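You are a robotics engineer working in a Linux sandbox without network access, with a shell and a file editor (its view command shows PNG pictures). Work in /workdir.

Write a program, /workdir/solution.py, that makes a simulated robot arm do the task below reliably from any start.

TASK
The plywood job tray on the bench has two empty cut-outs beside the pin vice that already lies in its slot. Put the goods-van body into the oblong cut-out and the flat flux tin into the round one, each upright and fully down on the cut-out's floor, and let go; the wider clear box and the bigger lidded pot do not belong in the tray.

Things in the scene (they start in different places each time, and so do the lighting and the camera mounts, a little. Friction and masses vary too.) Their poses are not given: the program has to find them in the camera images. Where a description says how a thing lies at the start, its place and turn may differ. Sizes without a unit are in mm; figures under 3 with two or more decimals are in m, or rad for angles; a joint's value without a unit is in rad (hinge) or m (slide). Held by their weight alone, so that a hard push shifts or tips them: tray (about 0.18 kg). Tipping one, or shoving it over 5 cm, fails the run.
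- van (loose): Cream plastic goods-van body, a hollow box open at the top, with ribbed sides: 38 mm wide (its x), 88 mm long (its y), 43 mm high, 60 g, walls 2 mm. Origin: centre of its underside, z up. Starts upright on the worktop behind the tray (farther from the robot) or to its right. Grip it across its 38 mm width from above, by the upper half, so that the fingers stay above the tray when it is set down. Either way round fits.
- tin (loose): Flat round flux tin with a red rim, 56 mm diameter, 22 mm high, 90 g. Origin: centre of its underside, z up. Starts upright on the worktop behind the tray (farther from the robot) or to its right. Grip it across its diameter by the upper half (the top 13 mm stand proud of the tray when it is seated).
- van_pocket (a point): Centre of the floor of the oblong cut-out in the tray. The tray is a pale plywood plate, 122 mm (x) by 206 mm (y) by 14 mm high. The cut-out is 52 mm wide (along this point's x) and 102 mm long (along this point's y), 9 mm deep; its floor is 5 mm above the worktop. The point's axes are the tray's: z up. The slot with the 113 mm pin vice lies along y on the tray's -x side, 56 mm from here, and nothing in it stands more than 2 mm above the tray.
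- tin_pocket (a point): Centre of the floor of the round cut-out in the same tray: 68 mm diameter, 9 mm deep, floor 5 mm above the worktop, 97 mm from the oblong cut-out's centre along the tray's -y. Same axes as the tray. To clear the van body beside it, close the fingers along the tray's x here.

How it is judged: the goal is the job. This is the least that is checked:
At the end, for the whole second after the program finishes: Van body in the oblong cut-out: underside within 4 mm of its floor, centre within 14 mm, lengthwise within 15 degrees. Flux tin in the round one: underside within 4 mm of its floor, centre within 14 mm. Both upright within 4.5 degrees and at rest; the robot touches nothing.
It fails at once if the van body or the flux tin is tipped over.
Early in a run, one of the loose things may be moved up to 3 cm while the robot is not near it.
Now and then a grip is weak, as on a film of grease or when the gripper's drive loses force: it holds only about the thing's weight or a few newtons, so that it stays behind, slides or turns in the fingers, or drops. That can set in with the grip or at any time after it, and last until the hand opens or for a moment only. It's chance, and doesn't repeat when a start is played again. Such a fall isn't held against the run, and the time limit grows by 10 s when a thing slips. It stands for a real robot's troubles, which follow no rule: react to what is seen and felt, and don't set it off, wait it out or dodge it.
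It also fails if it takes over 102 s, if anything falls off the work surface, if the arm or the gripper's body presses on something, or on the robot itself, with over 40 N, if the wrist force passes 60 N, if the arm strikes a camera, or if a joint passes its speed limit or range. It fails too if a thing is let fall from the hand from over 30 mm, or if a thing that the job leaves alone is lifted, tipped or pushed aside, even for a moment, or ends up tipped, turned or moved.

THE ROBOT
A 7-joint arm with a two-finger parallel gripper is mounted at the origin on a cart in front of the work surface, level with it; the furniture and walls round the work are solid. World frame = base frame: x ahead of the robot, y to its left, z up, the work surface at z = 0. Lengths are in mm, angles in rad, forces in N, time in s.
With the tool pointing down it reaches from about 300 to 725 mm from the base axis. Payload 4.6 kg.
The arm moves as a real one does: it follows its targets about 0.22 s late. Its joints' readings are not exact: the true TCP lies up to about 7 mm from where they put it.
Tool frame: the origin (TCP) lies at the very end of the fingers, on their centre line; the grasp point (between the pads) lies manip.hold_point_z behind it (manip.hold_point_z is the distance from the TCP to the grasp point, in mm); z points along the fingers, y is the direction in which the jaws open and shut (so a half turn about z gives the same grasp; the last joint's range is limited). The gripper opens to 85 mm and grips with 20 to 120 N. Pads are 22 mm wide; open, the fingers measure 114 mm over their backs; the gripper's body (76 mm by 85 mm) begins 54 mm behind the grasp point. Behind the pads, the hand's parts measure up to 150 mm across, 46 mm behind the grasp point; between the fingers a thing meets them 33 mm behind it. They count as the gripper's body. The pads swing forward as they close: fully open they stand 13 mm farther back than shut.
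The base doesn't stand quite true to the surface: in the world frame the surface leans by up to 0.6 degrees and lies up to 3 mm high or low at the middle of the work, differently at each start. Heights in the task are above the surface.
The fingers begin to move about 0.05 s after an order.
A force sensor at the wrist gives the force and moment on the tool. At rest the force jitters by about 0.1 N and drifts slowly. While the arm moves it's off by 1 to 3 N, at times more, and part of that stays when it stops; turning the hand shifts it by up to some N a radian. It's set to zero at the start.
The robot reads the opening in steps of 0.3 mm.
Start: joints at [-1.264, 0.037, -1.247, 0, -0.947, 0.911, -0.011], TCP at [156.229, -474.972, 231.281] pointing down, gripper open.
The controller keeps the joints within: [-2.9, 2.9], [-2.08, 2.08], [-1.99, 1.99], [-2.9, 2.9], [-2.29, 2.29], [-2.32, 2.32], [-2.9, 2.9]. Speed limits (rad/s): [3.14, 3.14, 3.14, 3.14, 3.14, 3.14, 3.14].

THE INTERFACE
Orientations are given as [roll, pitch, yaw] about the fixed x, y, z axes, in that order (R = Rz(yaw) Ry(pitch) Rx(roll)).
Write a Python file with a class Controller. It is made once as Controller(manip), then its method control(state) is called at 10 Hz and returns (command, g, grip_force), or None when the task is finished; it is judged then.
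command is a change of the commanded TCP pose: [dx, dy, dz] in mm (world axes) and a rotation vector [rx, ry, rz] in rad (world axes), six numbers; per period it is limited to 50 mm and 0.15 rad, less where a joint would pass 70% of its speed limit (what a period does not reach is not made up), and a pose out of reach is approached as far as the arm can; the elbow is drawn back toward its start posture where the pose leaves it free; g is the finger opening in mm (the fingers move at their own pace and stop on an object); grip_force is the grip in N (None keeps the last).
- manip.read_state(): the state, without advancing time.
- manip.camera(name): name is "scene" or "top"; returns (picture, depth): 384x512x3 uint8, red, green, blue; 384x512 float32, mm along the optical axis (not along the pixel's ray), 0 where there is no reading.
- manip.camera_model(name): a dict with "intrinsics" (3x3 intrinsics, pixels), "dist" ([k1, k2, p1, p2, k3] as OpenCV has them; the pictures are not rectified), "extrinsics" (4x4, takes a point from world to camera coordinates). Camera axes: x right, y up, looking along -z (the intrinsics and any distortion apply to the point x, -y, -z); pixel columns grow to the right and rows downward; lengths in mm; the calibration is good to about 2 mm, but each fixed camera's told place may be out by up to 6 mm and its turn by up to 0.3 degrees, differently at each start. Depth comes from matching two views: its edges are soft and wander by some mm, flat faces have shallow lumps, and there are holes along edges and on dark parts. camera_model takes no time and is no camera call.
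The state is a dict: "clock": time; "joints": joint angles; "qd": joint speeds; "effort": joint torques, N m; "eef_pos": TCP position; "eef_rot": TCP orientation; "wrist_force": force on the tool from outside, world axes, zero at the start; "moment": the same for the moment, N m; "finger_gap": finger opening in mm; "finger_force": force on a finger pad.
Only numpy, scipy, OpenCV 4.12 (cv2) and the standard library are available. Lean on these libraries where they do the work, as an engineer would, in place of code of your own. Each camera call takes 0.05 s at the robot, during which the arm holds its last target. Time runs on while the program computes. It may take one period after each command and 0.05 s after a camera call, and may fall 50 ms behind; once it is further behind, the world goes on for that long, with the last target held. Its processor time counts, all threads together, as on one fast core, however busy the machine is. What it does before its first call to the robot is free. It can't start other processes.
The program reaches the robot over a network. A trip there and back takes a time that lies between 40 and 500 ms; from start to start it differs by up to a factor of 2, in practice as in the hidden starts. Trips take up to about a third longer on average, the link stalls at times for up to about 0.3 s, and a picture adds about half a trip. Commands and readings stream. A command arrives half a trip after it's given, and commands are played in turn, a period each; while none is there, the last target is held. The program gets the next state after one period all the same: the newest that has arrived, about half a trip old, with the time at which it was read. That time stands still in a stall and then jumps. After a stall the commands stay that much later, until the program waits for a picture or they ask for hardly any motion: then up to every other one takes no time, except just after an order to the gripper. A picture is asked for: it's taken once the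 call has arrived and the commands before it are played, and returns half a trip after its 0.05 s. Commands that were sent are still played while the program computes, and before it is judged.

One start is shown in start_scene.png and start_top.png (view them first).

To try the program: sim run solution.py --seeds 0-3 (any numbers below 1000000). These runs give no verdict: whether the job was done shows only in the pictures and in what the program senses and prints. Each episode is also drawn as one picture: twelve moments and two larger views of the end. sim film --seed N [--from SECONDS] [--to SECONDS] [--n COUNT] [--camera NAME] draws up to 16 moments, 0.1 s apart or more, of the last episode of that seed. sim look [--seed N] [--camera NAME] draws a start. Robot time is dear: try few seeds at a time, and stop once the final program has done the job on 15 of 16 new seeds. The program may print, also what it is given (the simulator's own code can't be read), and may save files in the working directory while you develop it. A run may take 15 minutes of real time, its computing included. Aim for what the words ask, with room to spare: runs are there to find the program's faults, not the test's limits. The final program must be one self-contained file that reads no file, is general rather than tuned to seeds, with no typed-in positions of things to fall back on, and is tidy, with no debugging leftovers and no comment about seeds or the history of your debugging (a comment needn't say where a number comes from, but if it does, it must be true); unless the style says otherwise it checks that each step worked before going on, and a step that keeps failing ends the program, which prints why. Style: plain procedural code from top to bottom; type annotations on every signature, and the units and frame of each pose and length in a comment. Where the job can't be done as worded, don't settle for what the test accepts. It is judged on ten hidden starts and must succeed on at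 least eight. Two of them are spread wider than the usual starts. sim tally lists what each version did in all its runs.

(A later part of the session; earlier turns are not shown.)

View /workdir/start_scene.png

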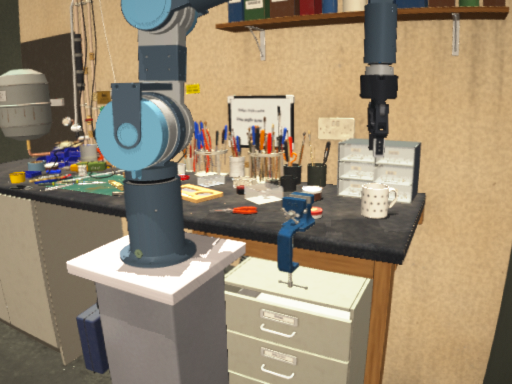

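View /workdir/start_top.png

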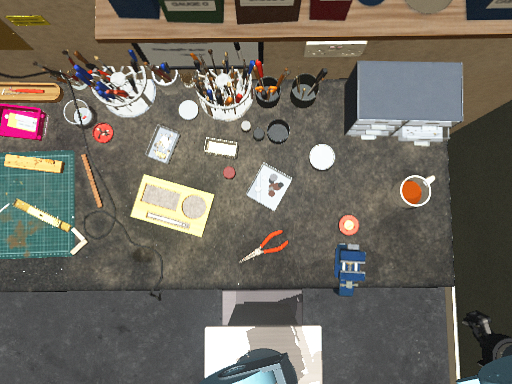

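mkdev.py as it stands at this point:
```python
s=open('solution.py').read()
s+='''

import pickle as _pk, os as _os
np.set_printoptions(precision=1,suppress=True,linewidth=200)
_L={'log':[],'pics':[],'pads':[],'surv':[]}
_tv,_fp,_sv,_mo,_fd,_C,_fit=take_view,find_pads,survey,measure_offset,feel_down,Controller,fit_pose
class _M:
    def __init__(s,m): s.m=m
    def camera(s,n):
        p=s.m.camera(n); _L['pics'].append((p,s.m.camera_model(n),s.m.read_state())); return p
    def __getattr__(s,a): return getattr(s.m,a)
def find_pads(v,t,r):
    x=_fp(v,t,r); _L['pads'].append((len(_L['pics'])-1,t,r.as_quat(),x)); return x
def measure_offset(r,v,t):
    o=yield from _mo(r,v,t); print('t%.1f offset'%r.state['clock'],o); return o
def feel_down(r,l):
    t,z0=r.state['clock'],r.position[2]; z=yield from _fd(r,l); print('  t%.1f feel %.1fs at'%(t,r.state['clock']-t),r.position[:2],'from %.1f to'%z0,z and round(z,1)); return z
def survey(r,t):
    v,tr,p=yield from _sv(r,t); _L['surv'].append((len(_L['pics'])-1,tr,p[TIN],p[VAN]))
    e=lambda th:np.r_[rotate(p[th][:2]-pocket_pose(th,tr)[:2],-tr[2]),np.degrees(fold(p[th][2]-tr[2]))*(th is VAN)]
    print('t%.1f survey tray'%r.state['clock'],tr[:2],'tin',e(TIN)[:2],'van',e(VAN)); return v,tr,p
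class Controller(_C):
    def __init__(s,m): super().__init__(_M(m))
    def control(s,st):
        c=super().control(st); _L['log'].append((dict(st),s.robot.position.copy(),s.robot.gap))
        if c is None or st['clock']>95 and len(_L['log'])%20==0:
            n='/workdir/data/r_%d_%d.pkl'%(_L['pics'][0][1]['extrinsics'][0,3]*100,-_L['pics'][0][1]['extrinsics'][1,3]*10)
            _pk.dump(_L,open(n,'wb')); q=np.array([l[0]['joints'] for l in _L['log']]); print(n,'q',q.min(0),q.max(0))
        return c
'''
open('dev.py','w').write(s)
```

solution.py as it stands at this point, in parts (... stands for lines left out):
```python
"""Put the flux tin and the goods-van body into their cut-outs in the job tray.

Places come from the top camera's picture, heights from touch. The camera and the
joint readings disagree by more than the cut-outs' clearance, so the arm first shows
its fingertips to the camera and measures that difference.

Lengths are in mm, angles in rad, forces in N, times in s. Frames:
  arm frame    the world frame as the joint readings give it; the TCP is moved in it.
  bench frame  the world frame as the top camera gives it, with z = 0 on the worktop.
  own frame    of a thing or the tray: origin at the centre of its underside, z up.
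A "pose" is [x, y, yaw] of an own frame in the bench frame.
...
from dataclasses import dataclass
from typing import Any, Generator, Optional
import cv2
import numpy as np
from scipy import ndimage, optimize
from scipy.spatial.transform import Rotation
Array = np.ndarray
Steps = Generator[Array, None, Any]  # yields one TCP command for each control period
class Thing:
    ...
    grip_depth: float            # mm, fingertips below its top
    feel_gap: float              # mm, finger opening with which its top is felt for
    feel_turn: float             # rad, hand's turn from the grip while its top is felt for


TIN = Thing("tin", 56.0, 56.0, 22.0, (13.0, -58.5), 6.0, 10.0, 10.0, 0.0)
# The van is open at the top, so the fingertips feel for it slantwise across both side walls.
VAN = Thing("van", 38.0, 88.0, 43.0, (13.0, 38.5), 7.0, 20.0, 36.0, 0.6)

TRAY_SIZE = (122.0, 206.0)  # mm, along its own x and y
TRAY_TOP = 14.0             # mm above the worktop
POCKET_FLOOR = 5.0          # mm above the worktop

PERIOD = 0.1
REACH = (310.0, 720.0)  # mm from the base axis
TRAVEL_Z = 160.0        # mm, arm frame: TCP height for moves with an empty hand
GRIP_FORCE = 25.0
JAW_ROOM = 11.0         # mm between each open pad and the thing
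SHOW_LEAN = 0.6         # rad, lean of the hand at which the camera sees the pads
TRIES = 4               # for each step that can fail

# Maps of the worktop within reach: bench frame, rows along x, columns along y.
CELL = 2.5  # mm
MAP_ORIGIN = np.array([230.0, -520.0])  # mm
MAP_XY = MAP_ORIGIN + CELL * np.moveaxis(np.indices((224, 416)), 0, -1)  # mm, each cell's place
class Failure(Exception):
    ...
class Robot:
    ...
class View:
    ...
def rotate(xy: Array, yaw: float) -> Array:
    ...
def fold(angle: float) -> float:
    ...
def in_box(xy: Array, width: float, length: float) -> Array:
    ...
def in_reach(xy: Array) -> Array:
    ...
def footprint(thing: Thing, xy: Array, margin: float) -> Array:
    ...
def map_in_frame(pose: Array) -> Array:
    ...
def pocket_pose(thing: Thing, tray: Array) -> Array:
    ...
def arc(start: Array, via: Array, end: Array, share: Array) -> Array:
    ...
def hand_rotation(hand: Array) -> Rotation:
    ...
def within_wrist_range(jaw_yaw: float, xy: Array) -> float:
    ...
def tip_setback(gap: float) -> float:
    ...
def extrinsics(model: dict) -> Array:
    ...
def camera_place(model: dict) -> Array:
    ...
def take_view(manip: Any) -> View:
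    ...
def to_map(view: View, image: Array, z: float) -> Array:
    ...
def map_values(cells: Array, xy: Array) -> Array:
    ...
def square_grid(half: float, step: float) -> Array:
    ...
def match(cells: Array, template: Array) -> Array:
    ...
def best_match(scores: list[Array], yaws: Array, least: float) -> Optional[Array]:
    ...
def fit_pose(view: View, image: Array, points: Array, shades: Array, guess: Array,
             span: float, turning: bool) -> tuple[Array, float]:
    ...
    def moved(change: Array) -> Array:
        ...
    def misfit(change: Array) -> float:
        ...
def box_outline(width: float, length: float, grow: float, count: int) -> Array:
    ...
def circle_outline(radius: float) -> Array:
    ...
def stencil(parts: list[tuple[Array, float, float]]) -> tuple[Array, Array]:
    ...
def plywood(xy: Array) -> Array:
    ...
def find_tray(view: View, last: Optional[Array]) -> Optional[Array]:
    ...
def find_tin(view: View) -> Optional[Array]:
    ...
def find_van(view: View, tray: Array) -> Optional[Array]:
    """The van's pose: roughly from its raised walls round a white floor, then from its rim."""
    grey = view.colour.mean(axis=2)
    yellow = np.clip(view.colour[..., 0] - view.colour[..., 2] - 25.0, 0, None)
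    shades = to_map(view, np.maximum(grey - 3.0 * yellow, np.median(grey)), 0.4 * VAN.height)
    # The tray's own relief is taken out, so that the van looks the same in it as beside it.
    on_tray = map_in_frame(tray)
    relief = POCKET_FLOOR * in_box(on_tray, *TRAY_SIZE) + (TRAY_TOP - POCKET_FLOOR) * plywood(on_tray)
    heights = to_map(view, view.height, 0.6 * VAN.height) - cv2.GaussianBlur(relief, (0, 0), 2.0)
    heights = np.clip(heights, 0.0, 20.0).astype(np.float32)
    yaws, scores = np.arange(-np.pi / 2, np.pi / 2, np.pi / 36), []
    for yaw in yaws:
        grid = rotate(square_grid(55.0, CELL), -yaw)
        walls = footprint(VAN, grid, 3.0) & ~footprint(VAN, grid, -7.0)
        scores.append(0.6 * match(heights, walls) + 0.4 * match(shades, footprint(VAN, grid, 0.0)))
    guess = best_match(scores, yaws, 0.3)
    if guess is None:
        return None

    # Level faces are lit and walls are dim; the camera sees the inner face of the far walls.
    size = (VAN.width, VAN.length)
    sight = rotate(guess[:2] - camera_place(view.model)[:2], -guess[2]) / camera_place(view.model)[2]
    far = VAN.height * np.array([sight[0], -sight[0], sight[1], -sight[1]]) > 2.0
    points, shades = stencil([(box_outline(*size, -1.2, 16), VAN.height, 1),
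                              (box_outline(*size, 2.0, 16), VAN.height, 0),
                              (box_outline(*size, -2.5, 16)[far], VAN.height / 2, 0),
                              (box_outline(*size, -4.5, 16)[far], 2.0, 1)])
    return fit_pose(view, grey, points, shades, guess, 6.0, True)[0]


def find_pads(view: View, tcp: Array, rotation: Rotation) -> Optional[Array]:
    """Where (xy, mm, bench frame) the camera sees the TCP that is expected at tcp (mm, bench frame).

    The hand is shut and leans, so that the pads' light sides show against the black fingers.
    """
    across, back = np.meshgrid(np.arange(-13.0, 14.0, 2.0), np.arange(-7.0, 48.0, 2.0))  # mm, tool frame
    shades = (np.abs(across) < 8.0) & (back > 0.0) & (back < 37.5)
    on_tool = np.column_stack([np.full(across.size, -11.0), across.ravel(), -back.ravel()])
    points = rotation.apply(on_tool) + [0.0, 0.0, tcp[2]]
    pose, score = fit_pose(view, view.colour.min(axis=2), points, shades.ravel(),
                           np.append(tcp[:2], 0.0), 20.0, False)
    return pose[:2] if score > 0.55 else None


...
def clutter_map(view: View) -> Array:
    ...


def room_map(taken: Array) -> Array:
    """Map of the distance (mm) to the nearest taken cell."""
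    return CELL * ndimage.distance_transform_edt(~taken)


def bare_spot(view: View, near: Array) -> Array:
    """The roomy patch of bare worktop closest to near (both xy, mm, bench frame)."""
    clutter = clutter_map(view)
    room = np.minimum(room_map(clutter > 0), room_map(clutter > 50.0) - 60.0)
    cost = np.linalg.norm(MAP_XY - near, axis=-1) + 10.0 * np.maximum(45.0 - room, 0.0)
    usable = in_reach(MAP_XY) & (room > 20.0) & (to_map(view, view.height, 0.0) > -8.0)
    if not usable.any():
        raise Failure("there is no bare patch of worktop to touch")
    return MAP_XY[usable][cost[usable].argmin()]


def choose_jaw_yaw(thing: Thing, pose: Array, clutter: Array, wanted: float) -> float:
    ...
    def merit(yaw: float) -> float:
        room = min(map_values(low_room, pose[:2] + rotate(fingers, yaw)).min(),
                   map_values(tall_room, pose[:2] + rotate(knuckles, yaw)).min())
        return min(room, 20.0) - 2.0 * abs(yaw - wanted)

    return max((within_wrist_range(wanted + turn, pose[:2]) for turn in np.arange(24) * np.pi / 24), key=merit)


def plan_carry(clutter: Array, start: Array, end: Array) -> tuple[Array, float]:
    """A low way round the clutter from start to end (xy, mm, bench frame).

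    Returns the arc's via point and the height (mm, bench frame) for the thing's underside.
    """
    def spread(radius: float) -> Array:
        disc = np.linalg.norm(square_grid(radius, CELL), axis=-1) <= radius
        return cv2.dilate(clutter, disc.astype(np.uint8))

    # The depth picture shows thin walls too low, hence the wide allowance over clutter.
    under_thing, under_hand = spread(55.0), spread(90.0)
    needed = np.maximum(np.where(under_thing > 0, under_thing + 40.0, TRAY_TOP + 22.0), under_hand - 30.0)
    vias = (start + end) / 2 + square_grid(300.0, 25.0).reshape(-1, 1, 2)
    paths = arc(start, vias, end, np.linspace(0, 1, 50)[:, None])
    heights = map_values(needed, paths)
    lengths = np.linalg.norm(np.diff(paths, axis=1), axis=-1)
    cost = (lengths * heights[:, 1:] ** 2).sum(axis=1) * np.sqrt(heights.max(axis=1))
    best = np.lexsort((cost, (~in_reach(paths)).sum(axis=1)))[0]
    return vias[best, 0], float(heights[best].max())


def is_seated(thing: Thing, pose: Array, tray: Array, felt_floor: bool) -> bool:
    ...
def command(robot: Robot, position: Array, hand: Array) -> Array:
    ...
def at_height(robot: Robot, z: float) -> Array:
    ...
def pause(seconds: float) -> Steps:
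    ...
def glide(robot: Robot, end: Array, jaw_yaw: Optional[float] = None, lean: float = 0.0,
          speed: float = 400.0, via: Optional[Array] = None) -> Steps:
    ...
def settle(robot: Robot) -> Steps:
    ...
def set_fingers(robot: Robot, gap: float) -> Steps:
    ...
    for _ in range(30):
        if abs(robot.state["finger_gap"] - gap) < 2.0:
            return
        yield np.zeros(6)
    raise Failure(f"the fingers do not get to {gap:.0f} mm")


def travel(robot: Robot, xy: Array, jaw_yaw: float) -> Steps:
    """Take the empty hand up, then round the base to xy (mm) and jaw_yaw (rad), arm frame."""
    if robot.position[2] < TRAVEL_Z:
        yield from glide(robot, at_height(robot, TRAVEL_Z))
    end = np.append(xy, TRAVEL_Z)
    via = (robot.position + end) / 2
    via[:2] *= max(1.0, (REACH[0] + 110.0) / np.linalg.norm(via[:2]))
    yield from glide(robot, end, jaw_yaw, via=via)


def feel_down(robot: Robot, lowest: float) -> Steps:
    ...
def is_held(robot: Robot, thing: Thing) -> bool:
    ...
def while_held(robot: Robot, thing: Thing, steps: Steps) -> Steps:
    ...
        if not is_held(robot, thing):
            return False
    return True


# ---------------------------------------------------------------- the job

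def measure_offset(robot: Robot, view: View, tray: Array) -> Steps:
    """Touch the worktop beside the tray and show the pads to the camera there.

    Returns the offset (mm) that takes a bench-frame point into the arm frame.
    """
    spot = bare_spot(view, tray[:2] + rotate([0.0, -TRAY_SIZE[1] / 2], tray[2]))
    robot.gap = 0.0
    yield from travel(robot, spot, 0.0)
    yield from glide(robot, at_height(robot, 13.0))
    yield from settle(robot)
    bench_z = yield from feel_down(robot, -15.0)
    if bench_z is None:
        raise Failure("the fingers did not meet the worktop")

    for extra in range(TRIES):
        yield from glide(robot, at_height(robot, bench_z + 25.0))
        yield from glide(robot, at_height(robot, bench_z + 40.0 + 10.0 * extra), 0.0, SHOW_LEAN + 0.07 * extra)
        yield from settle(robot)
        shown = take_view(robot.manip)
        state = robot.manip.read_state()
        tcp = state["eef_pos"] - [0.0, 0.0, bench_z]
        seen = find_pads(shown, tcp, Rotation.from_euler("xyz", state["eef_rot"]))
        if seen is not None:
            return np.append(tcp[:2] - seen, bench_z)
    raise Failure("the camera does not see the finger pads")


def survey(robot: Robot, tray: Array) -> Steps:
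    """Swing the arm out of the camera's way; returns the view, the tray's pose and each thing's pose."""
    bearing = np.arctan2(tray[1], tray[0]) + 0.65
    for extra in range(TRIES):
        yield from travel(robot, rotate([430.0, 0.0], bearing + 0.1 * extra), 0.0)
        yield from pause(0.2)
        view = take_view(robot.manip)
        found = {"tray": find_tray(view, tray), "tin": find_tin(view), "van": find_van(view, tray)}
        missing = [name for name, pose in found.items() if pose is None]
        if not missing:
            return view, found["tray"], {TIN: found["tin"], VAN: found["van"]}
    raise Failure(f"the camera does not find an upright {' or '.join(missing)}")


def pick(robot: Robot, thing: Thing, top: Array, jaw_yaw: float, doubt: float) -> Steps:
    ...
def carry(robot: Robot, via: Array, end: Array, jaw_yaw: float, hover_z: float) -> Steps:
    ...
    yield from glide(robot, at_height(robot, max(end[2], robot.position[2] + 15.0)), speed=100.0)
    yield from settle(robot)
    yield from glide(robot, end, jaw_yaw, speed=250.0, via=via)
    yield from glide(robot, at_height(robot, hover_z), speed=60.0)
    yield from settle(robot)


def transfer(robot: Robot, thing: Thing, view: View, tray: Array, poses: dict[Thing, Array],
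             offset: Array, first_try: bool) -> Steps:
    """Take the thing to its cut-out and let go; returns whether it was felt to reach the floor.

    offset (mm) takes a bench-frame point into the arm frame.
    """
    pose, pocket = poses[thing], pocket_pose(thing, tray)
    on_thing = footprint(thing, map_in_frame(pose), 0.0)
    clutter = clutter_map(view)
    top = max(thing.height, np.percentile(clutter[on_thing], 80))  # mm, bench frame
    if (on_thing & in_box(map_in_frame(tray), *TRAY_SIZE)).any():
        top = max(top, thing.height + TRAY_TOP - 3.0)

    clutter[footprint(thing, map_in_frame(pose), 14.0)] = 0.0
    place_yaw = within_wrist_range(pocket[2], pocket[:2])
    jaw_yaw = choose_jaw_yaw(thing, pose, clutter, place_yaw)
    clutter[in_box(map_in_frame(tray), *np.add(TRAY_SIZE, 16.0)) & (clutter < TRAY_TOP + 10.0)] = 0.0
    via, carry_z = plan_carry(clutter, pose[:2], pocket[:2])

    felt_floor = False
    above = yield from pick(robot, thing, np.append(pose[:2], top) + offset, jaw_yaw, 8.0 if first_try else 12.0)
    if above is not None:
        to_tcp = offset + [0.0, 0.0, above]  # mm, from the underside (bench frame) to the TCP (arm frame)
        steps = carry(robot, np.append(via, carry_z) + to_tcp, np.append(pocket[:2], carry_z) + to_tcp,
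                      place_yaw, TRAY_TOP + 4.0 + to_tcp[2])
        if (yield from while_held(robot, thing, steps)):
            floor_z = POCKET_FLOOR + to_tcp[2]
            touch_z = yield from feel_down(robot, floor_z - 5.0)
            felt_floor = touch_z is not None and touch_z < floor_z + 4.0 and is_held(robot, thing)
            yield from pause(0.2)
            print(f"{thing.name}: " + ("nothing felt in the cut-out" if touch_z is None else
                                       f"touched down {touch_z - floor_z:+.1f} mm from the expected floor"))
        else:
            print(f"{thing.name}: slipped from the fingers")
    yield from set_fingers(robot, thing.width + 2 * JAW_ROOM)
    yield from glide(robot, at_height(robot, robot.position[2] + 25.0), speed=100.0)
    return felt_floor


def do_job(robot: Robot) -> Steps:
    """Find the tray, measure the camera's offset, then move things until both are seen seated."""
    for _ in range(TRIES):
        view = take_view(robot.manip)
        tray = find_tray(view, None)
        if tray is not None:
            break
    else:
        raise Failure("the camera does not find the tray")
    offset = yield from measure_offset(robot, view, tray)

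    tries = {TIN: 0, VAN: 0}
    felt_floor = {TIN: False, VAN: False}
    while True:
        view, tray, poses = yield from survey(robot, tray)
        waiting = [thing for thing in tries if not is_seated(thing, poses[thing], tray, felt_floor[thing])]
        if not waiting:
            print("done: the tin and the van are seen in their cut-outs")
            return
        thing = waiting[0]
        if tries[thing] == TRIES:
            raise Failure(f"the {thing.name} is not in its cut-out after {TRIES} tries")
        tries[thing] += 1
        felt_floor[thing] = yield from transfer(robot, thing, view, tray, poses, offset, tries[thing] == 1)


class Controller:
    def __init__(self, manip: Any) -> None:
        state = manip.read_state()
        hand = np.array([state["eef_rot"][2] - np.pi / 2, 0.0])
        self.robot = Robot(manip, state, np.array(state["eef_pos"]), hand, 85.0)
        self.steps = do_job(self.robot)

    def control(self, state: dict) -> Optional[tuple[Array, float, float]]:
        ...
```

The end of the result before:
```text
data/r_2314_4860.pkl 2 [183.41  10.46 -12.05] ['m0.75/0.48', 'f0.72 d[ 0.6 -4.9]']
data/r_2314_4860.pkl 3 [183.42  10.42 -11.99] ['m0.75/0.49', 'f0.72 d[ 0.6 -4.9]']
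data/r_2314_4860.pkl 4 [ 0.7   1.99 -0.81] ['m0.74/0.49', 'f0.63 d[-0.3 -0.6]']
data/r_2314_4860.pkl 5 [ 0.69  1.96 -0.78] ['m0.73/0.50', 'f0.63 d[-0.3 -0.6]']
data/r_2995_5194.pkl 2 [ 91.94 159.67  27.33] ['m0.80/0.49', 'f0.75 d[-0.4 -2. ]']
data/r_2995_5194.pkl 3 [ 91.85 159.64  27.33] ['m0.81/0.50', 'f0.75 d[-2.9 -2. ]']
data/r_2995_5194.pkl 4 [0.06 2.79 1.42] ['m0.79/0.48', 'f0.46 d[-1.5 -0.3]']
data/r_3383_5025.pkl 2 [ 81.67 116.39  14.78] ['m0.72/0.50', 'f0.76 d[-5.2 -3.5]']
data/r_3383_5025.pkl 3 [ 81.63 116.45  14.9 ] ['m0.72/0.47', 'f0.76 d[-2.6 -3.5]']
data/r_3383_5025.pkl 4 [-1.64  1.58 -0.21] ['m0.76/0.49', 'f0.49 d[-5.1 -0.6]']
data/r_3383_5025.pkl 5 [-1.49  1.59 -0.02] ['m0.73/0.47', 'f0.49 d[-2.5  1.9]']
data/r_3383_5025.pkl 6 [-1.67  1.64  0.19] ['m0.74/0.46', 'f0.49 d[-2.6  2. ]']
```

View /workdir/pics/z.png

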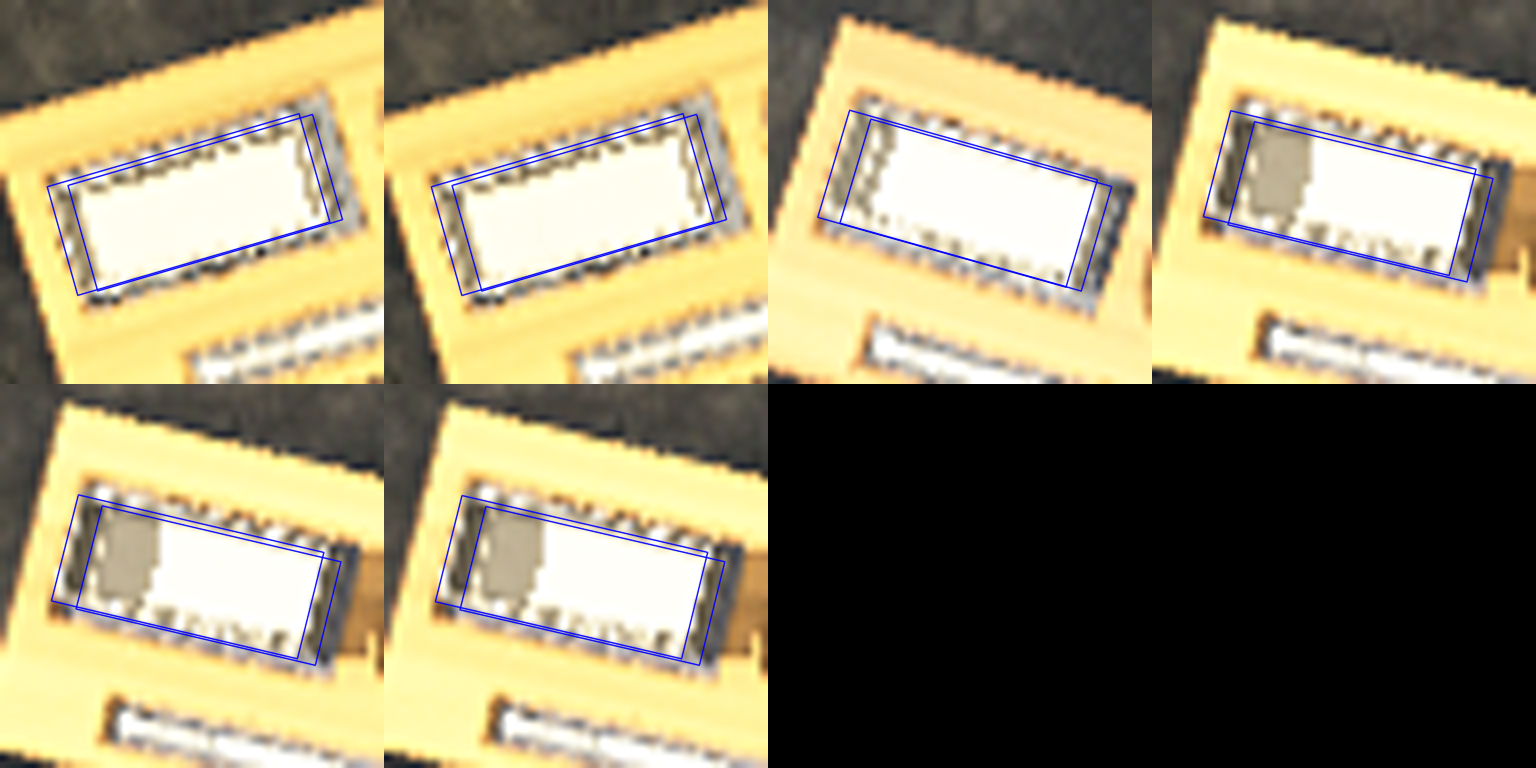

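```bash
cd /workdir; python3 - <<'E'
s=open('solution.py').read()
def R(a,b,n=1):
    global s
    assert s.count(a)==n,(a,s.count(a)); s=s.replace(a,b)
R("best_match(scores, yaws, 0.3)","best_match(scores, yaws, 0.57)")
R("guess, 6.0, True)","guess, 8.0, True)")
R("7.0, 20.0, 36.0, 0.6)","7.0, 18.0, 36.0, 0.6)")
R("TRAVEL_Z = 160.0 ","TRAVEL_Z = 150.0 ")
R('''joint readings disagree by more than the cut-outs' clearance, so the arm first shows
its fingertips to the camera and measures that difference.''','''joint readings can disagree by more than the play in the cut-outs, so near each place
where it works the arm first shows its finger pads to the camera to measure by how much.''')
R('''    on_tool = np.column_stack([np.full(across.size, -11.0), across.ravel(), -back.ravel()])
''','''    upper_side = np.copysign(11.0, rotation.as_matrix()[2, 0])  # mm, along the tool's x
    on_tool = np.column_stack([np.full(across.size, upper_side), across.ravel(), -back.ravel()])
''')
R('''def plan_carry(clutter: Array, start''','''def plan_carry(thing: Thing, clutter: Array, start''')
R("spread(55.0), spread(90.0)","spread(thing.length / 2 + 14.0), spread(90.0)")
R('''def travel(robot: Robot, xy: Array, jaw_yaw: float) -> Steps:
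    """Take the empty hand up, then round the base to xy (mm) and jaw_yaw (rad), arm frame."""''','''def travel(robot: Robot, xy: Array, jaw_yaw: float, lean: float = 0.0) -> Steps:
    """Take the empty hand up, then round the base to xy (mm), jaw_yaw and lean (rad), arm frame."""''')
R("glide(robot, end, jaw_yaw, via=via)","glide(robot, end, jaw_yaw, lean, via=via)")
a=s.index("def measure_offset(");b=s.index("def survey(")
s=s[:a]+'''def touch_worktop(robot: Robot, spot: Array) -> Steps:
    """Feel for the worktop at spot (xy, mm); returns its height (mm, arm frame)."""
    robot.gap = 0.0
    yield from travel(robot, spot, 0.0)
    yield from glide(robot, at_height(robot, 14.0))
    yield from settle(robot)
    bench_z = yield from feel_down(robot, -15.0)
    if bench_z is None:
        raise Failure("the fingers did not meet the worktop")
    yield from glide(robot, at_height(robot, bench_z + 25.0))
    return bench_z


def measure_offset(robot: Robot, spot: Array, side: float, bench_z: float) -> Steps:
    """Show the pads to the camera over spot (xy, mm), leaning left (side 1) or right (side -1).

    Returns the offset (mm) that takes a bench-frame point there into the arm frame.
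    """
    robot.gap = 0.0
    if np.linalg.norm(robot.position[:2] - spot) > 1.0:
        yield from travel(robot, spot, 0.0, side * SHOW_LEAN)
    for extra in range(TRIES):
        yield from glide(robot, at_height(robot, bench_z + 60.0 + 15.0 * extra), 0.0,
                         side * (SHOW_LEAN + 0.07 * extra))
        yield from settle(robot)
        view = take_view(robot.manip)
        state = robot.manip.read_state()
        tcp = state["eef_pos"] - [0.0, 0.0, bench_z]
        seen = find_pads(view, tcp, Rotation.from_euler("xyz", state["eef_rot"]))
        if seen is not None:
            return np.append(tcp[:2] - seen, bench_z)
    raise Failure("the camera does not see the finger pads")


'''+s[b:]
R('''def bare_spot(view: View, near: Array) -> Array:
    """The roomy patch of bare worktop closest to near (both xy, mm, bench frame)."""
''','''def show_spot(view: View, place: Array) -> tuple[Array, float]:
    """Where to show the pads for work at place (both xy, mm, bench frame), and the side to lean to.

    It's a patch of bare worktop from which the hand leans away from the camera with its
    wrist over the place, so that the arm stands much as it will for the work.
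    """
    side = np.copysign(1.0, place[1] - camera_place(view.model)[1])
    near = place - [0.0, side * 150.0]
''')
R('''no bare patch of worktop to touch")
    return MAP_XY[usable][cost[usable].argmin()]''','''no bare patch of worktop within reach")
    return MAP_XY[usable][cost[usable].argmin()], side''')
R("10.0 * np.maximum(45.0 - room, 0.0)","6.0 * np.maximum(42.0 - room, 0.0)")
a=s.index("def transfer(");b=s.index("class Controller")
s=s[:a]+'''def transfer(robot: Robot, thing: Thing, view: View, tray: Array, poses: dict[Thing, Array],
             tray_offset: Array, first_try: bool) -> Steps:
    """Take the thing to its cut-out and let go; returns whether it was felt to reach the floor.

    tray_offset (mm) takes a bench-frame point at the tray into the arm frame.
    """
    pose, pocket = poses[thing], pocket_pose(thing, tray)
    top = expected_top(thing, view, pose, tray)
    place_yaw = within_wrist_range(pocket[2], pocket[:2])
    clutter = clutter_map(view)
    clutter[footprint(thing, map_in_frame(pose), 14.0)] = 0.0
    jaw_yaw = choose_jaw_yaw(thing, pose, clutter, place_yaw)
    other = VAN if thing is TIN else TIN
    via, carry_z = plan_carry(thing, carry_obstacles(clutter, tray, other, poses[other]), pose[:2], pocket[:2])

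    offset = tray_offset
    if np.linalg.norm(pose[:2] - pocket[:2]) > 120.0:
        offset = yield from measure_offset(robot, *show_spot(view, pose[:2]), tray_offset[2])
    above = yield from pick(robot, thing, np.append(pose[:2], top) + offset, jaw_yaw, 8.0 if first_try else 12.0)

    felt_floor = False
    if above is not None:
        to_tcp = tray_offset + [0.0, 0.0, above]  # mm, from the underside (bench frame) to the TCP (arm frame)
        floor_z = POCKET_FLOOR + to_tcp[2]
        # Touch takes over above the rim, and high enough for a thing that has slid down the pads.
        hover_z = floor_z + max(TRAY_TOP - POCKET_FLOOR + 4.0, thing.grip_depth - 2.0)
        steps = carry(robot, np.append(via, carry_z) + to_tcp, np.append(pocket[:2], carry_z) + to_tcp,
                      place_yaw, hover_z)
        if (yield from while_held(robot, thing, steps)):
            felt_floor = yield from set_down(robot, thing, floor_z)
        else:
            print(f"{thing.name}: slipped from the fingers")
    yield from set_fingers(robot, thing.width + 2 * JAW_ROOM)
    yield from glide(robot, at_height(robot, robot.position[2] + 25.0), speed=100.0)
    return felt_floor


def do_job(robot: Robot) -> Steps:
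    """Find the tray, measure the offset there, then move the things until both are seen seated."""
    for _ in range(TRIES):
        view = take_view(robot.manip)
        tray = find_tray(view, None)
        if tray is not None:
            break
    else:
        raise Failure("the camera does not find the tray")
    spot, side = show_spot(view, tray[:2])
    bench_z = yield from touch_worktop(robot, spot)
    tray_offset = yield from measure_offset(robot, spot, side, bench_z)

    view, tray, poses = yield from survey(robot, tray)
    # A van that has to pass the round cut-out goes first, while that is still empty.
    order = (VAN, TIN) if rotate(poses[VAN][:2] - tray[:2], -tray[2])[1] < TIN.pocket[1] else (TIN, VAN)
    tries = dict.fromkeys(order, 0)
    felt_floor = dict.fromkeys(order, False)
    while waiting := [thing for thing in order if not is_seated(thing, poses[thing], tray, felt_floor[thing])]:
        thing = waiting[0]
        if tries[thing] == TRIES:
            raise Failure(f"the {thing.name} is not in its cut-out after {TRIES} tries")
        tries[thing] += 1
        felt_floor[thing] = yield from transfer(robot, thing, view, tray, poses, tray_offset, tries[thing] == 1)
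        view, tray, poses = yield from survey(robot, tray)
    for thing in order:
        shift = np.linalg.norm(poses[thing][:2] - pocket_pose(thing, tray)[:2])
        print(f"{thing.name}: seen in its cut-out, {shift:.1f} mm off centre")


'''+s[b:]
R('''def transfer(''','''def set_down(robot: Robot, thing: Thing, floor_z: float) -> Steps:
    """Lower the held thing by touch; returns whether it stopped with the TCP at floor_z (mm, arm frame)."""
    touch_z = yield from feel_down(robot, floor_z - 5.0)
    yield from pause(0.2)
    if touch_z is None or not is_held(robot, thing):
        print(f"{thing.name}: not felt to touch down")
        return False
    print(f"{thing.name}: touched down {touch_z - floor_z:+.1f} mm from the expected floor")
    return touch_z - floor_z < (TRAY_TOP - POCKET_FLOOR) / 2


def transfer(''')
R('''def plan_carry(''','''def expected_top(thing: Thing, view: View, pose: Array, tray: Array) -> float:
    """Rough height (mm, bench frame) of the thing's top, allowing for what it may have fallen on."""
    on_thing = footprint(thing, map_in_frame(pose), 0.0)
    on_tray = (on_thing & in_box(map_in_frame(tray), *TRAY_SIZE)).any()
    seen = np.percentile(to_map(view, view.height, thing.height)[on_thing], 70)
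    return max(seen, thing.height + on_tray * (TRAY_TOP + POCKET_FLOOR) / 2)


def carry_obstacles(clutter: Array, tray: Array, other: Thing, pose: Array) -> Array:
    """Map of the heights (mm) that a carried thing must clear; other is the thing that stands at pose.

    The depth picture shows thin walls too low, so unknown clutter gets an allowance.
    """
    heights = np.where(clutter > 0, clutter + 20.0, 0.0)
    heights[in_box(map_in_frame(tray), *np.add(TRAY_SIZE, 16.0)) & (clutter < 2 * TRAY_TOP)] = 0.0
    heights[footprint(other, map_in_frame(pose), 12.0)] = 0.0
    heights[footprint(other, map_in_frame(pose), 0.0)] = other.height + POCKET_FLOOR
    return np.maximum(heights, TRAY_TOP).astype(np.float32)


def plan_carry(''')
R("def plan_carry(thing: Thing, clutter: Array","def plan_carry(thing: Thing, obstacles: Array")
R("A low way round the clutter from","A low way round the obstacles from")
R("cv2.dilate(clutter,","cv2.dilate(obstacles,")
R('''    # The depth picture shows thin walls too low, hence the wide allowance over clutter.
    under_thing, under_hand = spread(thing.length / 2 + 14.0), spread(90.0)
    needed = np.maximum(np.where(under_thing > 0, under_thing + 40.0, TRAY_TOP + 22.0), under_hand - 30.0)
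''','''    # The hand is wider than the thing, but its wide parts ride higher.
    needed = np.maximum(spread(thing.length / 2 + 14.0) + 22.0, spread(85.0) - 55.0)
''')
open('solution.py','w').write(s)
s=open('mkdev.py').read()
R('''def measure_offset(r,v,t):
    o=yield from _mo(r,v,t); print('t%.1f offset'%r.state['clock'],o); return o''','''def measure_offset(r,a,b,c):
    o=yield from _mo(r,a,b,c); print('t%.1f offset at'%r.state['clock'],a,o); return o
_pc=plan_carry
def plan_carry(*a):
    r=_pc(*a); print('  carry z %.0f'%r[1]); return r''')
open('mkdev.py','w').write(s)
E
mkdir -p old; mv data/r_* old; python3 mkdev.py; sim run dev.py --seeds 1,3,4,5
```

```text
seed 1: ran (71.33 s, 1.84 s of it while the program computed)
  peaks (forces smoothed over 0.04 s; joint_speed as a share of its limit): {'wrist_N': 36.43, 'joint_speed': 0.46}
  printed:
      t5.6 feel 4.0s at [415.  30.] from 14.0 to 3.2
    t11.3 offset at [415.  30.] [ 8.3 -6.1  3.2]
    t14.3 survey tray [400.1 179.2] tin [  18.4 -455.1] van [183.4  10.4 -12.1]
      carry z 49
    t18.8 offset at [ 552.5 -150. ] [ 6.3 -7.6  3.2]
      t22.5 feel 3.2s at [ 577.4 -313.7] from 33.2 to 25.3
      t34.2 feel 4.6s at [437.  120.4] from 29.0 to 16.0
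    tin: touched down -0.0 mm from the expected floor
    t42.3 survey tray [400.1 179.2] tin [ 0.1 -3.8] van [183.4  10.5 -12. ]
      carry z 36
    t46.3 offset at [632.5 115. ] [ 7.8 -6.7  3.2]
      t49.9 feel 3.8s at [583.4 273.4] from 54.2 to 44.0
      t60.5 feel 5.6s at [410.4 213.7] from 47.9 to 31.5
    van: touched down -0.5 mm from the expected floor
    t69.2 survey tray [400.1 179.2] tin [ 0.2 -3.8] van [ 0.9  2.2 -1.3]
    tin: seen in its cut-out, 3.8 mm off centre
    van: seen in its cut-out, 2.4 mm off centre
    /workdir/data/r_2314_4860.pkl q [-1.3 -0.4 -1.9 -0.5 -1.1  0.4 -2.2] [ 1.1  0.8 -0.7  0.5 -0.6  1.3 -0. ]
seed 3: ran (90.94 s, 1.79 s of it while the program computed)
  peaks (forces smoothed over 0.04 s; joint_speed as a share of its limit): {'wrist_N': 22.79, 'joint_speed': 0.41}
  printed:
      t5.5 feel 5.6s at [455.   37.5] from 14.0 to 0.1
    t12.9 offset at [455.   37.5] [4.4 4.9 0.1]
    t16.0 survey tray [455.2 186.5] tin [ 121.7 -288.7] van [107.2  38.6  17. ]
      carry z 51
    t20.3 offset at [610.  35.] [3.2 3.6 0.1]
      t24.3 feel 3.3s at [ 557.  -168.9] from 30.1 to 23.1
    tin: slipped from the fingers
    t35.8 survey tray [455.2 186.5] tin [ 116.5 -288.7] van [107.2  38.6  17.1]
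      carry z 51
    t40.0 offset at [607.5  35. ] [2.9 4.1 0.1]
      t43.9 feel 4.7s at [ 551.7 -167.9] from 34.1 to 23.0
      t57.0 feel 5.1s at [466.6 131.9] from 25.8 to 13.5
    tin: touched down +0.6 mm from the expected floor
    t65.6 survey tray [455.2 186.6] tin [ 0.1 -2.2] van [107.2  38.6  17. ]
      carry z 36
      t69.6 feel 3.3s at [587. 256.] from 51.1 to 44.3
      t79.5 feel 6.0s at [476.4 228.5] from 44.8 to 29.7
    van: touched down +1.0 mm from the expected floor
    t88.8 survey tray [455.1 186.5] tin [ 0.1 -2.1] van [-3.   0.9  4.4]
    tin: seen in its cut-out, 2.1 mm off centre
    van: seen in its cut-out, 3.1 mm off centre
    /workdir/data/r_2436_4987.pkl q [-1.3 -0.3 -1.8 -0.5 -1.1  0.5 -2. ] [ 1.   0.6 -1.   0.6 -0.7  1.  -0. ]
seed 4: ran (74.0 s, 1.91 s of it while the program computed)
  peaks (forces smoothed over 0.04 s; joint_speed as a share of its limit): {'wrist_N': 30.16, 'joint_speed': 0.44}
  printed:
      t5.7 feel 3.4s at [455.  70.] from 14.0 to 6.1
    t10.8 offset at [455.  70.] [ 9.1 -1.6  6.1]
    t13.8 survey tray [454.3 221.3] tin [112.7 128.2] van [ 201.8 -380.3    0.2]
      carry z 54
    t18.3 offset at [612.5 -62.5] [ 8.3 -1.8  6.1]
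      t22.2 feel 3.9s at [ 583.3 -165.7] from 57.1 to 47.6
      t36.3 feel 5.9s at [485.7 253.6] from 50.8 to 34.5
    van: touched down -0.3 mm from the expected floor
    t45.5 survey tray [454.3 221.3] tin [112.7 128.1] van [ 2.3 -1.5 -0.9]
      carry z 36
    t49.5 offset at [625.  122.5] [ 8.9 -1.   6.1]
      t53.3 feel 3.6s at [602.5 255.6] from 36.1 to 27.8
      t63.4 feel 5.0s at [461.  159.8] from 31.9 to 18.8
    tin: touched down -0.1 mm from the expected floor
    t71.9 survey tray [454.3 221.3] tin [-0.1  1.2] van [ 2.3 -1.5 -0.9]
    van: seen in its cut-out, 2.8 mm off centre
    tin: seen in its cut-out, 1.2 mm off centre
    /workdir/data/r_2640_5230.pkl q [-1.3 -0.4 -1.8 -0.5 -1.1  0.5 -2. ] [ 1.1  0.8 -0.7  0.5 -0.6  1.3 -0. ]
seed 5: ran (71.14 s, 1.54 s of it while the program computed)
  peaks (forces smoothed over 0.04 s; joint_speed as a share of its limit): {'wrist_N': 24.28, 'joint_speed': 0.45}
  printed:
      t5.5 feel 4.5s at [427.5  12.5] from 14.0 to 1.8
    t11.7 offset at [427.5  12.5] [4.8 0.4 1.8]
    t14.6 survey tray [437.4 147.3] tin [  25.9 -410.5] van [169.4  58.  -16.5]
      carry z 51
    t18.9 offset at [ 555. -135.] [ 3.9 -1.4  1.8]
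      t22.6 feel 3.8s at [ 588.7 -301. ] from 31.8 to 22.3
      t34.9 feel 4.5s at [468.5  93.8] from 27.6 to 15.6
    tin: touched down +1.0 mm from the expected floor
    t42.9 survey tray [437.4 147.3] tin [-0.4 -4.5] van [169.4  58.  -16.6]
      carry z 36
    t46.8 offset at [637.5  85. ] [5.3 1.  1.8]
      t50.5 feel 2.8s at [597.5 284.7] from 52.8 to 46.4
      t60.1 feel 5.7s at [445.9 188.1] from 46.6 to 31.8
    van: touched down +1.3 mm from the expected floor
    t69.0 survey tray [437.4 147.2] tin [-0.2 -4.5] van [0.9 0.7 1.2]
    tin: seen in its cut-out, 4.5 mm off centre
    van: seen in its cut-out, 1.1 mm off centre
    /workdir/data/r_2570_5076.pkl q [-1.3 -0.4 -1.8 -0.5 -1.1  0.5 -2.5] [ 1.   0.8 -0.6  0.5 -0.6  1.3 -0. ]
seed 1 drawn, picture: /workdir/pics/film_16_1.png
seed 3 drawn, picture: /workdir/pics/film_16_3.png
seed 4 drawn, picture: /workdir/pics/film_16_4.png
seed 5 drawn, picture: /workdir/pics/film_16_5.png
4 run
```

```bash
cd /workdir; cat > kin2.py <<'E'
exec(open('kin.py').read().split("near=")[0].replace('data/r_2314','old/r_2314'))
import solution as S
rows=[]
def sag(s): return -J(s['joints'])*s['effort']   # per unit compliance, 3x7
for f in sorted(glob.glob('old/r_*')+glob.glob('data/r_*')):
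    L=pickle.load(open(f,'rb'));log=L['log'];print(f)
    pads=[(L['pics'][i][2],t[:2]-x) for i,t,q,x in L['pads']]
    for s,o in pads: print('  pad',s['eef_pos'][:2],o,'q',s['joints'][[0,3]],s['effort'][1:6],sag(s)[:,1:3].sum(1)/12500)
    for a,b in zip(L['surv'],L['surv'][1:]):
        t0,t1=L['pics'][a[0]][2]['clock'],L['pics'][b[0]][2]['clock']
        h=[l[0] for l in log if t0<l[0]['clock']<t1 and l[0]['finger_force']>15 and l[0]['finger_gap']>30 and l[2]==0]
        if not h: continue
        k=2 if h[0]['finger_gap']>47 else 3
        if f in('old/r_2314_4860.pkl','old/r_3383_5025.pkl') and k==3: continue
        p,q=h[2],min(h[len(h)//2:],key=lambda s:abs(s['eef_pos'][2]-h[-1]['eef_pos'][2]-5))
        if np.linalg.norm(p['eef_pos']-q['eef_pos'])<50: continue
        print('  ',k,'pick',p['eef_pos'][:2],p['eef_pos'][:2]-a[k][:2],p['joints'][[0,3]],sag(p)[:,1:3].sum(1)/12500,'\n     place',q['eef_pos'][:2],q['eef_pos'][:2]-b[k][:2],q['joints'][[0,3]],sag(q)[:,1:3].sum(1)/12500)
        u=Ro.from_euler('xyz',q['eef_rot']).as_matrix()[:2,:2];v=Ro.from_euler('xyz',p['eef_rot']).as_matrix()[:2,:2]
        op,oq=p['eef_pos'][:2]-a[k][:2],q['eef_pos'][:2]-b[k][:2];s0,o0=pads[0]
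        rows.append(('along',k,u[:,0]@(oq-o0)-v[:,0]@(op-o0),-(u[:,0]@(sag(q)-sag(s0))[:2]-v[:,0]@(sag(p)-sag(s0))[:2]),0))
        rows.append(('close',k,u[:,1]@(oq-o0),-(u[:,1]@(sag(q)-sag(s0))[:2]),0))
    for s,o in pads[1:]:
        for i in (0,1): rows.append(('pad%d'%i,0,(o-pads[0][1])[i],-(sag(s)-sag(pads[0][0]))[i],0))
for r in rows: print(r[0],r[1],'%.1f'%r[2],r[3][1:6]/12500)
y=np.array([r[2] for r in rows]);A=np.array([r[3] for r in rows])/12500
for X in (A[:,1:2]+A[:,2:3],np.c_[A[:,1]+A[:,2],A[:,3:6].sum(1)],A[:,1:6]):
    c=np.linalg.lstsq(X,y,rcond=None)[0];r=y-X@c;print(c,y.std(),r.std(),r[[q[0]=='along' for q in rows]])
E
python3 kin2.py
```

```text
[array([-1.,  0.,  0., -0., -1., -0.,  0.,  0.,  1.]), array([-1.,  0.,  0., -0., -1.,  0.,  0.,  0.,  1.]), array([-1.,  0.,  0., -0., -1.,  0.,  0.,  0.,  1.]), array([-1.,  0.,  0., -0., -1.,  0., -0.,  0.,  1.])]
[[ -0.     0.   147.65]
 [  0.     4.28 147.64]
 [  0.     4.28 277.35]
 [ -0.     4.28 197.93]
 [  0.    -2.4  197.93]
 [ -0.    -2.4  139.3 ]
 [ -0.    -2.4  183.89]
 [ -0.    -0.   183.89]] 1.0231815394945443e-12
data/r_2314_4860.pkl
  pad [414.98  29.84] [ 8.3  -6.12] q [ 0.62 -0.48] [-48.08  49.64  -8.21  -1.06   2.64] [-2.37 -1.68 -2.64]
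  pad [ 552.25 -149.8 ] [ 6.29 -7.63] q [-0.65  0.48] [-79.33  52.22  -0.38   0.9   -0.26] [-2.67  2.03 -4.86]
  pad [632.62 114.86] [ 7.76 -6.72] q [ 0.52 -0.52] [-88.05  47.37  -3.91   1.73  -0.48] [-2.79 -1.59 -5.78]
   2 pick [ 577.59 -313.93] [ 6.49 -7.87] [-0.51 -0.  ] [-3.17  1.76 -5.89] 
     place [436.97 120.26] [ 7.17 -2.61] [ 0.26 -0.  ] [-2.76 -0.72 -3.12]
   3 pick [583.57 273.36] [ 7.97 -6.77] [0.43 0.  ] [-3.13 -1.43 -5.66] 
     place [410.4  213.51] [ 8.05 -8.66] [ 0.47 -0.  ] [-2.48 -1.25 -3.22]
data/r_2436_4987.pkl
  pad [454.87  37.21] [4.42 4.92] q [ 0.58 -0.49] [-55.79  49.75  -8.11  -0.79   1.55] [-2.55 -1.68 -3.11]
  pad [609.78  35.09] [3.2  3.65] q [-0.36  0.56] [-75.33  51.63   0.06   0.74  -0.57] [-3.13  1.19 -5.04]
  pad [607.19  35.08] [2.94 4.07] q [-0.37  0.56] [-75.06  51.63   0.07   0.74  -0.63] [-3.13  1.2  -5.  ]
   2 pick [ 551.9  -168.16] [3.11 3.83] [-0.31 -0.  ] [-3.22  1.02 -4.64] 
     place [466.62 131.72] [4.6  6.82] [ 0.26 -0.  ] [-2.9  -0.78 -3.49]
   3 pick [587.21 255.86] [4.66 4.77] [0.4 0. ] [-3.16 -1.34 -5.62] 
     place [476.43 228.28] [7.3  3.62] [ 0.44 -0.  ] [-2.77 -1.29 -4.04]
data/r_2570_5076.pkl
  pad [427.49  12.29] [4.84 0.36] q [ 0.57 -0.5 ] [-48.99  49.54  -8.24  -1.08   2.59] [-2.46 -1.59 -2.73]
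  pad [ 554.77 -134.86] [ 3.86 -1.41] q [-0.63  0.49] [-78.42  52.14  -0.52   0.88  -0.26] [-2.72  1.98 -4.81]
  pad [637.59  84.78] [5.27 1.03] q [ 0.48 -0.53] [-87.07  47.59  -3.99   1.45  -0.5 ] [-2.87 -1.5  -5.75]
   2 pick [ 588.92 -301.36] [ 4.05 -1.72] [-0.48 -0.  ] [-3.23  1.69 -5.94] 
     place [468.57  93.61] [4.14 4.63] [0.19 0.  ] [-2.91 -0.55 -3.41]
   3 pick [597.65 284.67] [5.46 0.95] [0.44 0.  ] [-3.15 -1.47 -5.98] 
     place [445.9 187.9] [ 4.16 -0.66] [ 0.39 -0.  ] [-2.66 -1.08 -3.48]
data/r_2640_5230.pkl
  pad [454.95  69.8 ] [ 9.1  -1.63] q [ 0.63 -0.48] [-57.95  50.28  -8.07  -0.53   2.45] [-2.47 -1.8  -3.22]
  pad [612.22 -62.34] [ 8.32 -1.77] q [-0.49  0.53] [-81.21  52.74  -0.11   1.17  -0.48] [-2.96  1.59 -5.35]
  pad [625.28 122.49] [ 8.94 -0.98] q [ 0.53 -0.52] [-87.49  46.21  -3.91   1.4   -0.47] [-2.7  -1.6  -5.67]
   3 pick [ 583.53 -165.92] [ 8.53 -1.98] [-0.29 -0.  ] [-3.17  0.93 -5.06] 
     place [485.73 253.41] [7.28 0.26] [ 0.47 -0.  ] [-2.75 -1.4  -4.29]
   2 pick [602.71 255.55] [ 9.15 -1.04] [0.39 0.  ] [-3.32 -1.37 -5.83] 
     place [461.03 159.62] [ 8.91 -2.91] [0.32 0.  ] [-2.82 -0.94 -3.51]
old/r_2314_4860.pkl
  pad [440.19  35.  ] [ 8.05 -5.84] q [ 0.59 -0.49] [-53.37  49.42  -8.08  -0.17   2.49] [-2.6  -1.76 -2.92]
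   2 pick [ 579.3  -312.19] [ 8.25 -6.11] [-0.5 -0. ] [-3.18  1.75 -5.89] 
     place [436.71 120.53] [ 6.81 -1.44] [ 0.26 -0.  ] [-2.76 -0.72 -3.12]
old/r_2995_5194.pkl
  pad [424.99  67.26] [ 0.55 -0.48] q [ 0.66 -0.47] [-54.54  49.13  -7.9    2.05   2.73] [-2.47 -1.92 -2.87]
   2 pick [ 528.75 -234.93] [ 0.73 -0.76] [-0.43 -0.  ] [-3.05  1.39 -4.64] 
     place [457.46 151.07] [0.99 1.28] [ 0.31 -0.  ] [-2.82 -0.89 -3.46]
   3 pick [620.56 370.  ] [ 0.97 -0.48] [0.53 0.  ] [-3.12 -1.83 -7.07] 
     place [485.76 243.89] [-0.26 -3.32] [ 0.45 -0.  ] [-2.76 -1.35 -4.23]
old/r_3383_5025.pkl
  pad [440.21  57.5 ] [-0.26 -1.21] q [ 0.63 -0.48] [-55.98  49.13  -7.96  -0.54   2.64] [-2.57 -1.87 -3.  ]
   2 pick [602.22 190.53] [-0.08 -1.35] [ 0.3 -0. ] [-3.37 -1.03 -5.45] 
     place [485.79 167.45] [-0.65 -1.74] [ 0.32 -0.  ] [-2.95 -0.98 -3.85]
along 2 5.2 [1.16 1.33 0.05 0.11 0.02]
close 2 -0.1 [ 0.07  0.04 -0.13  0.24  0.11]
along 3 -1.7 [-0.23  0.09  0.02 -0.04 -0.02]
close 3 -0.9 [ 0.03 -0.04 -0.1   0.25  0.11]
pad0 0 -2.0 [ 0.45 -0.14 -0.2   0.06  0.07]
pad1 0 -1.5 [-1.41 -2.3   0.2   0.    0.03]
pad0 0 -0.5 [ 0.69 -0.27 -0.12  0.08  0.07]
pad1 0 -0.6 [ 0.29 -0.38  0.11  0.06  0.04]
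along 2 3.1 [0.68 1.08 0.06 0.12 0.02]
close 2 -0.0 [ 0.19  0.25 -0.16  0.21  0.07]
along 3 -0.8 [ 0.    0.08 -0.02  0.08  0.02]
close 3 3.0 [ 0.19  0.07 -0.15  0.21  0.07]
pad0 0 -1.2 [ 0.45  0.13 -0.18  0.05  0.05]
pad1 0 -1.3 [-1.08 -1.79  0.21  0.01  0.02]
pad0 0 -1.5 [ 0.44  0.13 -0.18  0.05  0.05]
pad1 0 -0.8 [-1.08 -1.79  0.21  0.01  0.02]
along 2 5.8 [ 1.2   0.93 -0.03  0.18  0.06]
close 2 0.3 [ 0.16  0.04 -0.13  0.25  0.11]
along 3 -1.5 [-0.4  -0.05  0.02 -0.07 -0.04]
close 3 -0.9 [ 0.1  -0.03 -0.1   0.25  0.11]
pad0 0 -1.0 [ 0.42 -0.16 -0.19  0.06  0.07]
pad1 0 -1.8 [-1.36 -2.21  0.2   0.    0.03]
pad0 0 0.4 [ 0.67 -0.26 -0.12  0.08  0.08]
pad1 0 0.7 [ 0.25 -0.35  0.11  0.05  0.04]
along 3 1.9 [0.84 1.31 0.12 0.16 0.03]
close 3 -2.2 [ 0.23  0.15 -0.19  0.18  0.08]
along 2 -1.7 [ 0.17 -0.05 -0.15  0.18  0.09]
close 2 0.1 [ 0.2   0.36 -0.2   0.19  0.08]
pad0 0 -0.8 [ 0.46  0.04 -0.18  0.05  0.07]
pad1 0 -0.1 [-1.33 -2.06  0.2  -0.01  0.03]
pad0 0 -0.2 [ 0.52 -0.29 -0.12  0.06  0.07]
pad1 0 0.6 [ 0.19 -0.39  0.1   0.04  0.04]
along 2 4.9 [1.22 1.27 0.04 0.13 0.04]
close 2 0.0 [-0.11 -0.03 -0.12  0.21  0.11]
along 2 2.0 [0.77 1.35 0.07 0.15 0.03]
close 2 -0.1 [ 0.22  0.41 -0.19  0.13  0.08]
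along 3 -2.9 [-0.2  -0.05 -0.09  0.1   0.04]
close 3 0.1 [ 0.25  0.19 -0.16  0.12  0.08]
along 2 -0.4 [ 0.4  -0.02 -0.06  0.26  0.13]
close 2 -0.2 [ 0.27  0.32 -0.21  0.19  0.08]
[0.77] 1.9557934005654132 1.586206194872759 [ 3.23 -1.63  1.77 -0.87  4.12 -1.1   0.18 -1.81  2.97  0.39 -2.69 -0.68]
[0.8  3.39] 1.9557934005654132 1.4081220752396675 [ 2.57 -1.47  1.05 -1.13  3.39 -0.82 -0.9  -2.25  2.2  -0.49 -2.84 -1.79]
[  3.23  -1.14   5.77  17.85 -38.2 ] 1.9557934005654132 1.117683920678481 [ 1.43 -1.13  0.53 -1.14  2.15 -0.49 -1.82 -1.26  1.27 -0.9  -1.98 -0.94]
```

```bash
cd /workdir; python3 - <<'E'
s=open('dev.py').read()
s+='''
def do_job(robot):
    view=take_view(robot.manip); tray=find_tray(view,None)
    spot,side=show_spot(view,tray[:2]); bz=yield from touch_worktop(robot,spot)
    off=None
    for near in (None,[470,-130],[490,-260],[630,90],[390,350]):
        if near is not None: spot=show_spot(view,np.array(near)+[0,150*np.sign(near[1])])[0]
        for sd in (1,-1):
            if near is not None and sd*near[1]>200 and near[0]>600: continue
            try:
                o=yield from measure_offset(robot,spot,sd,bz); print('   side',sd,robot.state['joints'][[0,3]])
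                off=o if off is None else off
            except Failure as e: print(e)
    view,tray,poses=yield from survey(robot,tray)
    pk=pocket_pose(TIN,tray); p=poses[TIN]
    for dest in (None,pk):
        above=yield from pick(robot,TIN,np.append(p[:2],22)+off,-np.pi/2+.3 if p[1]>0 else -np.pi/2,8.0)
        if dest is not None:
            e=np.append(dest[:2],60+above)+off
            yield from carry(robot,(e+at_height(robot,e[2]))/2-[80,0,0],e,-np.pi/2,off[2]+above+12)
            yield from feel_down(robot,off[2]+above)
        here=robot.state['eef_pos'][:2].copy()
        yield from set_fingers(robot,78)
        view,tray,poses=yield from survey(robot,tray); p=poses[TIN]
        print('TRUE offset at',here,here-p[:2])
'''
open('ex2.py','w').write(s)
E
mv data/r_* old/ -b; sim run ex2.py --seeds 5,3
```

```text
seed 5: ran (84.03 s, 2.72 s of it while the program computed)
  peaks (forces smoothed over 0.04 s; joint_speed as a share of its limit): {'wrist_N': 24.04, 'joint_speed': 0.49}
  printed:
      t5.6 feel 4.5s at [427.5  12.5] from 14.0 to 1.8
    t11.8 offset at [427.5  12.5] [4.8 0.4 1.8]
       side 1 [ 0.6 -0.5]
    t14.3 offset at [427.5  12.5] [ 3.6 -1.5  1.8]
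       side -1 [-0.6  0.5]
    t18.3 offset at [ 470. -130.] [ 6.1 -0.9  1.8]
       side 1 [ 0.3 -0.6]
    t20.6 offset at [ 470. -130.] [ 3.6 -1.8  1.8]
       side -1 [-0.7  0.4]
    t24.7 offset at [ 490. -260.] [ 7.4 -1.6  1.8]
       side 1 [-0.  -0.6]
    t27.1 offset at [ 490. -260.] [ 3.8 -1.8  1.8]
       side -1 [-0.8  0.4]
    t31.1 offset at [635.  85.] [5.4 0.7 1.8]
       side 1 [ 0.5 -0.5]
    t33.5 offset at [635.  85.] [4.4 0.8 1.8]
       side -1 [-0.3  0.6]
    t37.5 offset at [390. 350.] [2.6 2.  1.8]
       side 1 [ 1.  -0.3]
    t39.9 offset at [390. 350.] [3.4 0.5 1.8]
       side -1 [0.2 0.6]
    t42.3 survey tray [437.4 147.3] tin [  25.8 -410.5] van [169.4  58.  -16.6]
      t47.4 feel 3.8s at [ 589.7 -299.2] from 31.8 to 22.3
    t58.4 survey tray [437.4 147.2] tin [  27.7 -406.1] van [169.4  58.1 -16.6]
    TRUE offset at [ 589.9 -299.5] [ 4.5 -4.4]
      t63.4 feel 3.8s at [ 590.2 -294.6] from 31.8 to 22.3
      t75.9 feel 2.6s at [468.6  93.9] from 21.6 to 15.7
    t82.0 survey tray [437.4 147.3] tin [ 2.1 -0.6] van [169.4  58.  -16.6]
    TRUE offset at [468.6  93.7] [2.8 0.4]
    /workdir/data/r_2570_5076.pkl q [-1.3 -0.3 -1.9 -0.6 -1.1  0.4 -2.3] [ 1.   0.8 -0.8  0.6 -0.6  1.3  0.2]
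seed 3: ran (85.93 s, 2.35 s of it while the program computed)
  peaks (forces smoothed over 0.04 s; joint_speed as a share of its limit): {'wrist_N': 22.7, 'joint_speed': 0.49}
  printed:
      t5.6 feel 5.6s at [455.   37.5] from 14.0 to 0.1
    t13.0 offset at [455.   37.5] [4.4 4.8 0.1]
       side 1 [ 0.6 -0.5]
    t15.6 offset at [455.   37.5] [3.  3.3 0.1]
       side -1 [-0.5  0.5]
    t19.8 offset at [ 470. -130.] [4.4 4.5 0.1]
       side 1 [ 0.3 -0.6]
    t22.4 offset at [ 470. -130.] [2.3 3.5 0.1]
       side -1 [-0.7  0.4]
    t26.6 offset at [ 490. -260.] [4.8 4.3 0.1]
       side 1 [-0.  -0.6]
    t29.1 offset at [ 490. -260.] [1.6 3.5 0.1]
       side -1 [-0.8  0.4]
    t33.3 offset at [640.   42.5] [4.4 4.1 0.1]
       side 1 [ 0.4 -0.5]
    t35.9 offset at [640.   42.5] [3.3 3.9 0.1]
       side -1 [-0.3  0.6]
    t40.2 offset at [390. 350.] [3.1 6.5 0.1]
       side 1 [ 1.  -0.3]
    t42.8 offset at [390. 350.] [4.3 4.9 0.1]
       side -1 [0.2 0.6]
    t45.2 survey tray [455.2 186.5] tin [ 121.7 -288.6] van [107.2  38.7  17.1]
      t49.9 feel 3.4s at [ 558.2 -167.7] from 30.1 to 23.0
    t60.2 survey tray [455.2 186.5] tin [ 122.  -286.8] van [107.2  38.7  17.1]
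    TRUE offset at [ 558.3 -168. ] [4.  2.7]
      t64.9 feel 3.5s at [ 558.7 -165.8] from 30.1 to 23.0
      t76.9 feel 3.3s at [466.5 131.8] from 19.9 to 13.4
    t83.7 survey tray [455.1 186.5] tin [ 0.5 -0.9] van [107.2  38.7  17.1]
    TRUE offset at [466.9 131.7] [4.4 5.6]
    /workdir/data/r_2436_4987.pkl q [-1.3 -0.3 -1.9 -0.6 -1.1  0.4 -2.3] [ 1.   0.8 -0.8  0.6 -0.7  1.3  0.3]
seed 3 drawn, picture: /workdir/pics/film_18_3.png
seed 5 drawn, picture: /workdir/pics/film_18_5.png
2 run
```

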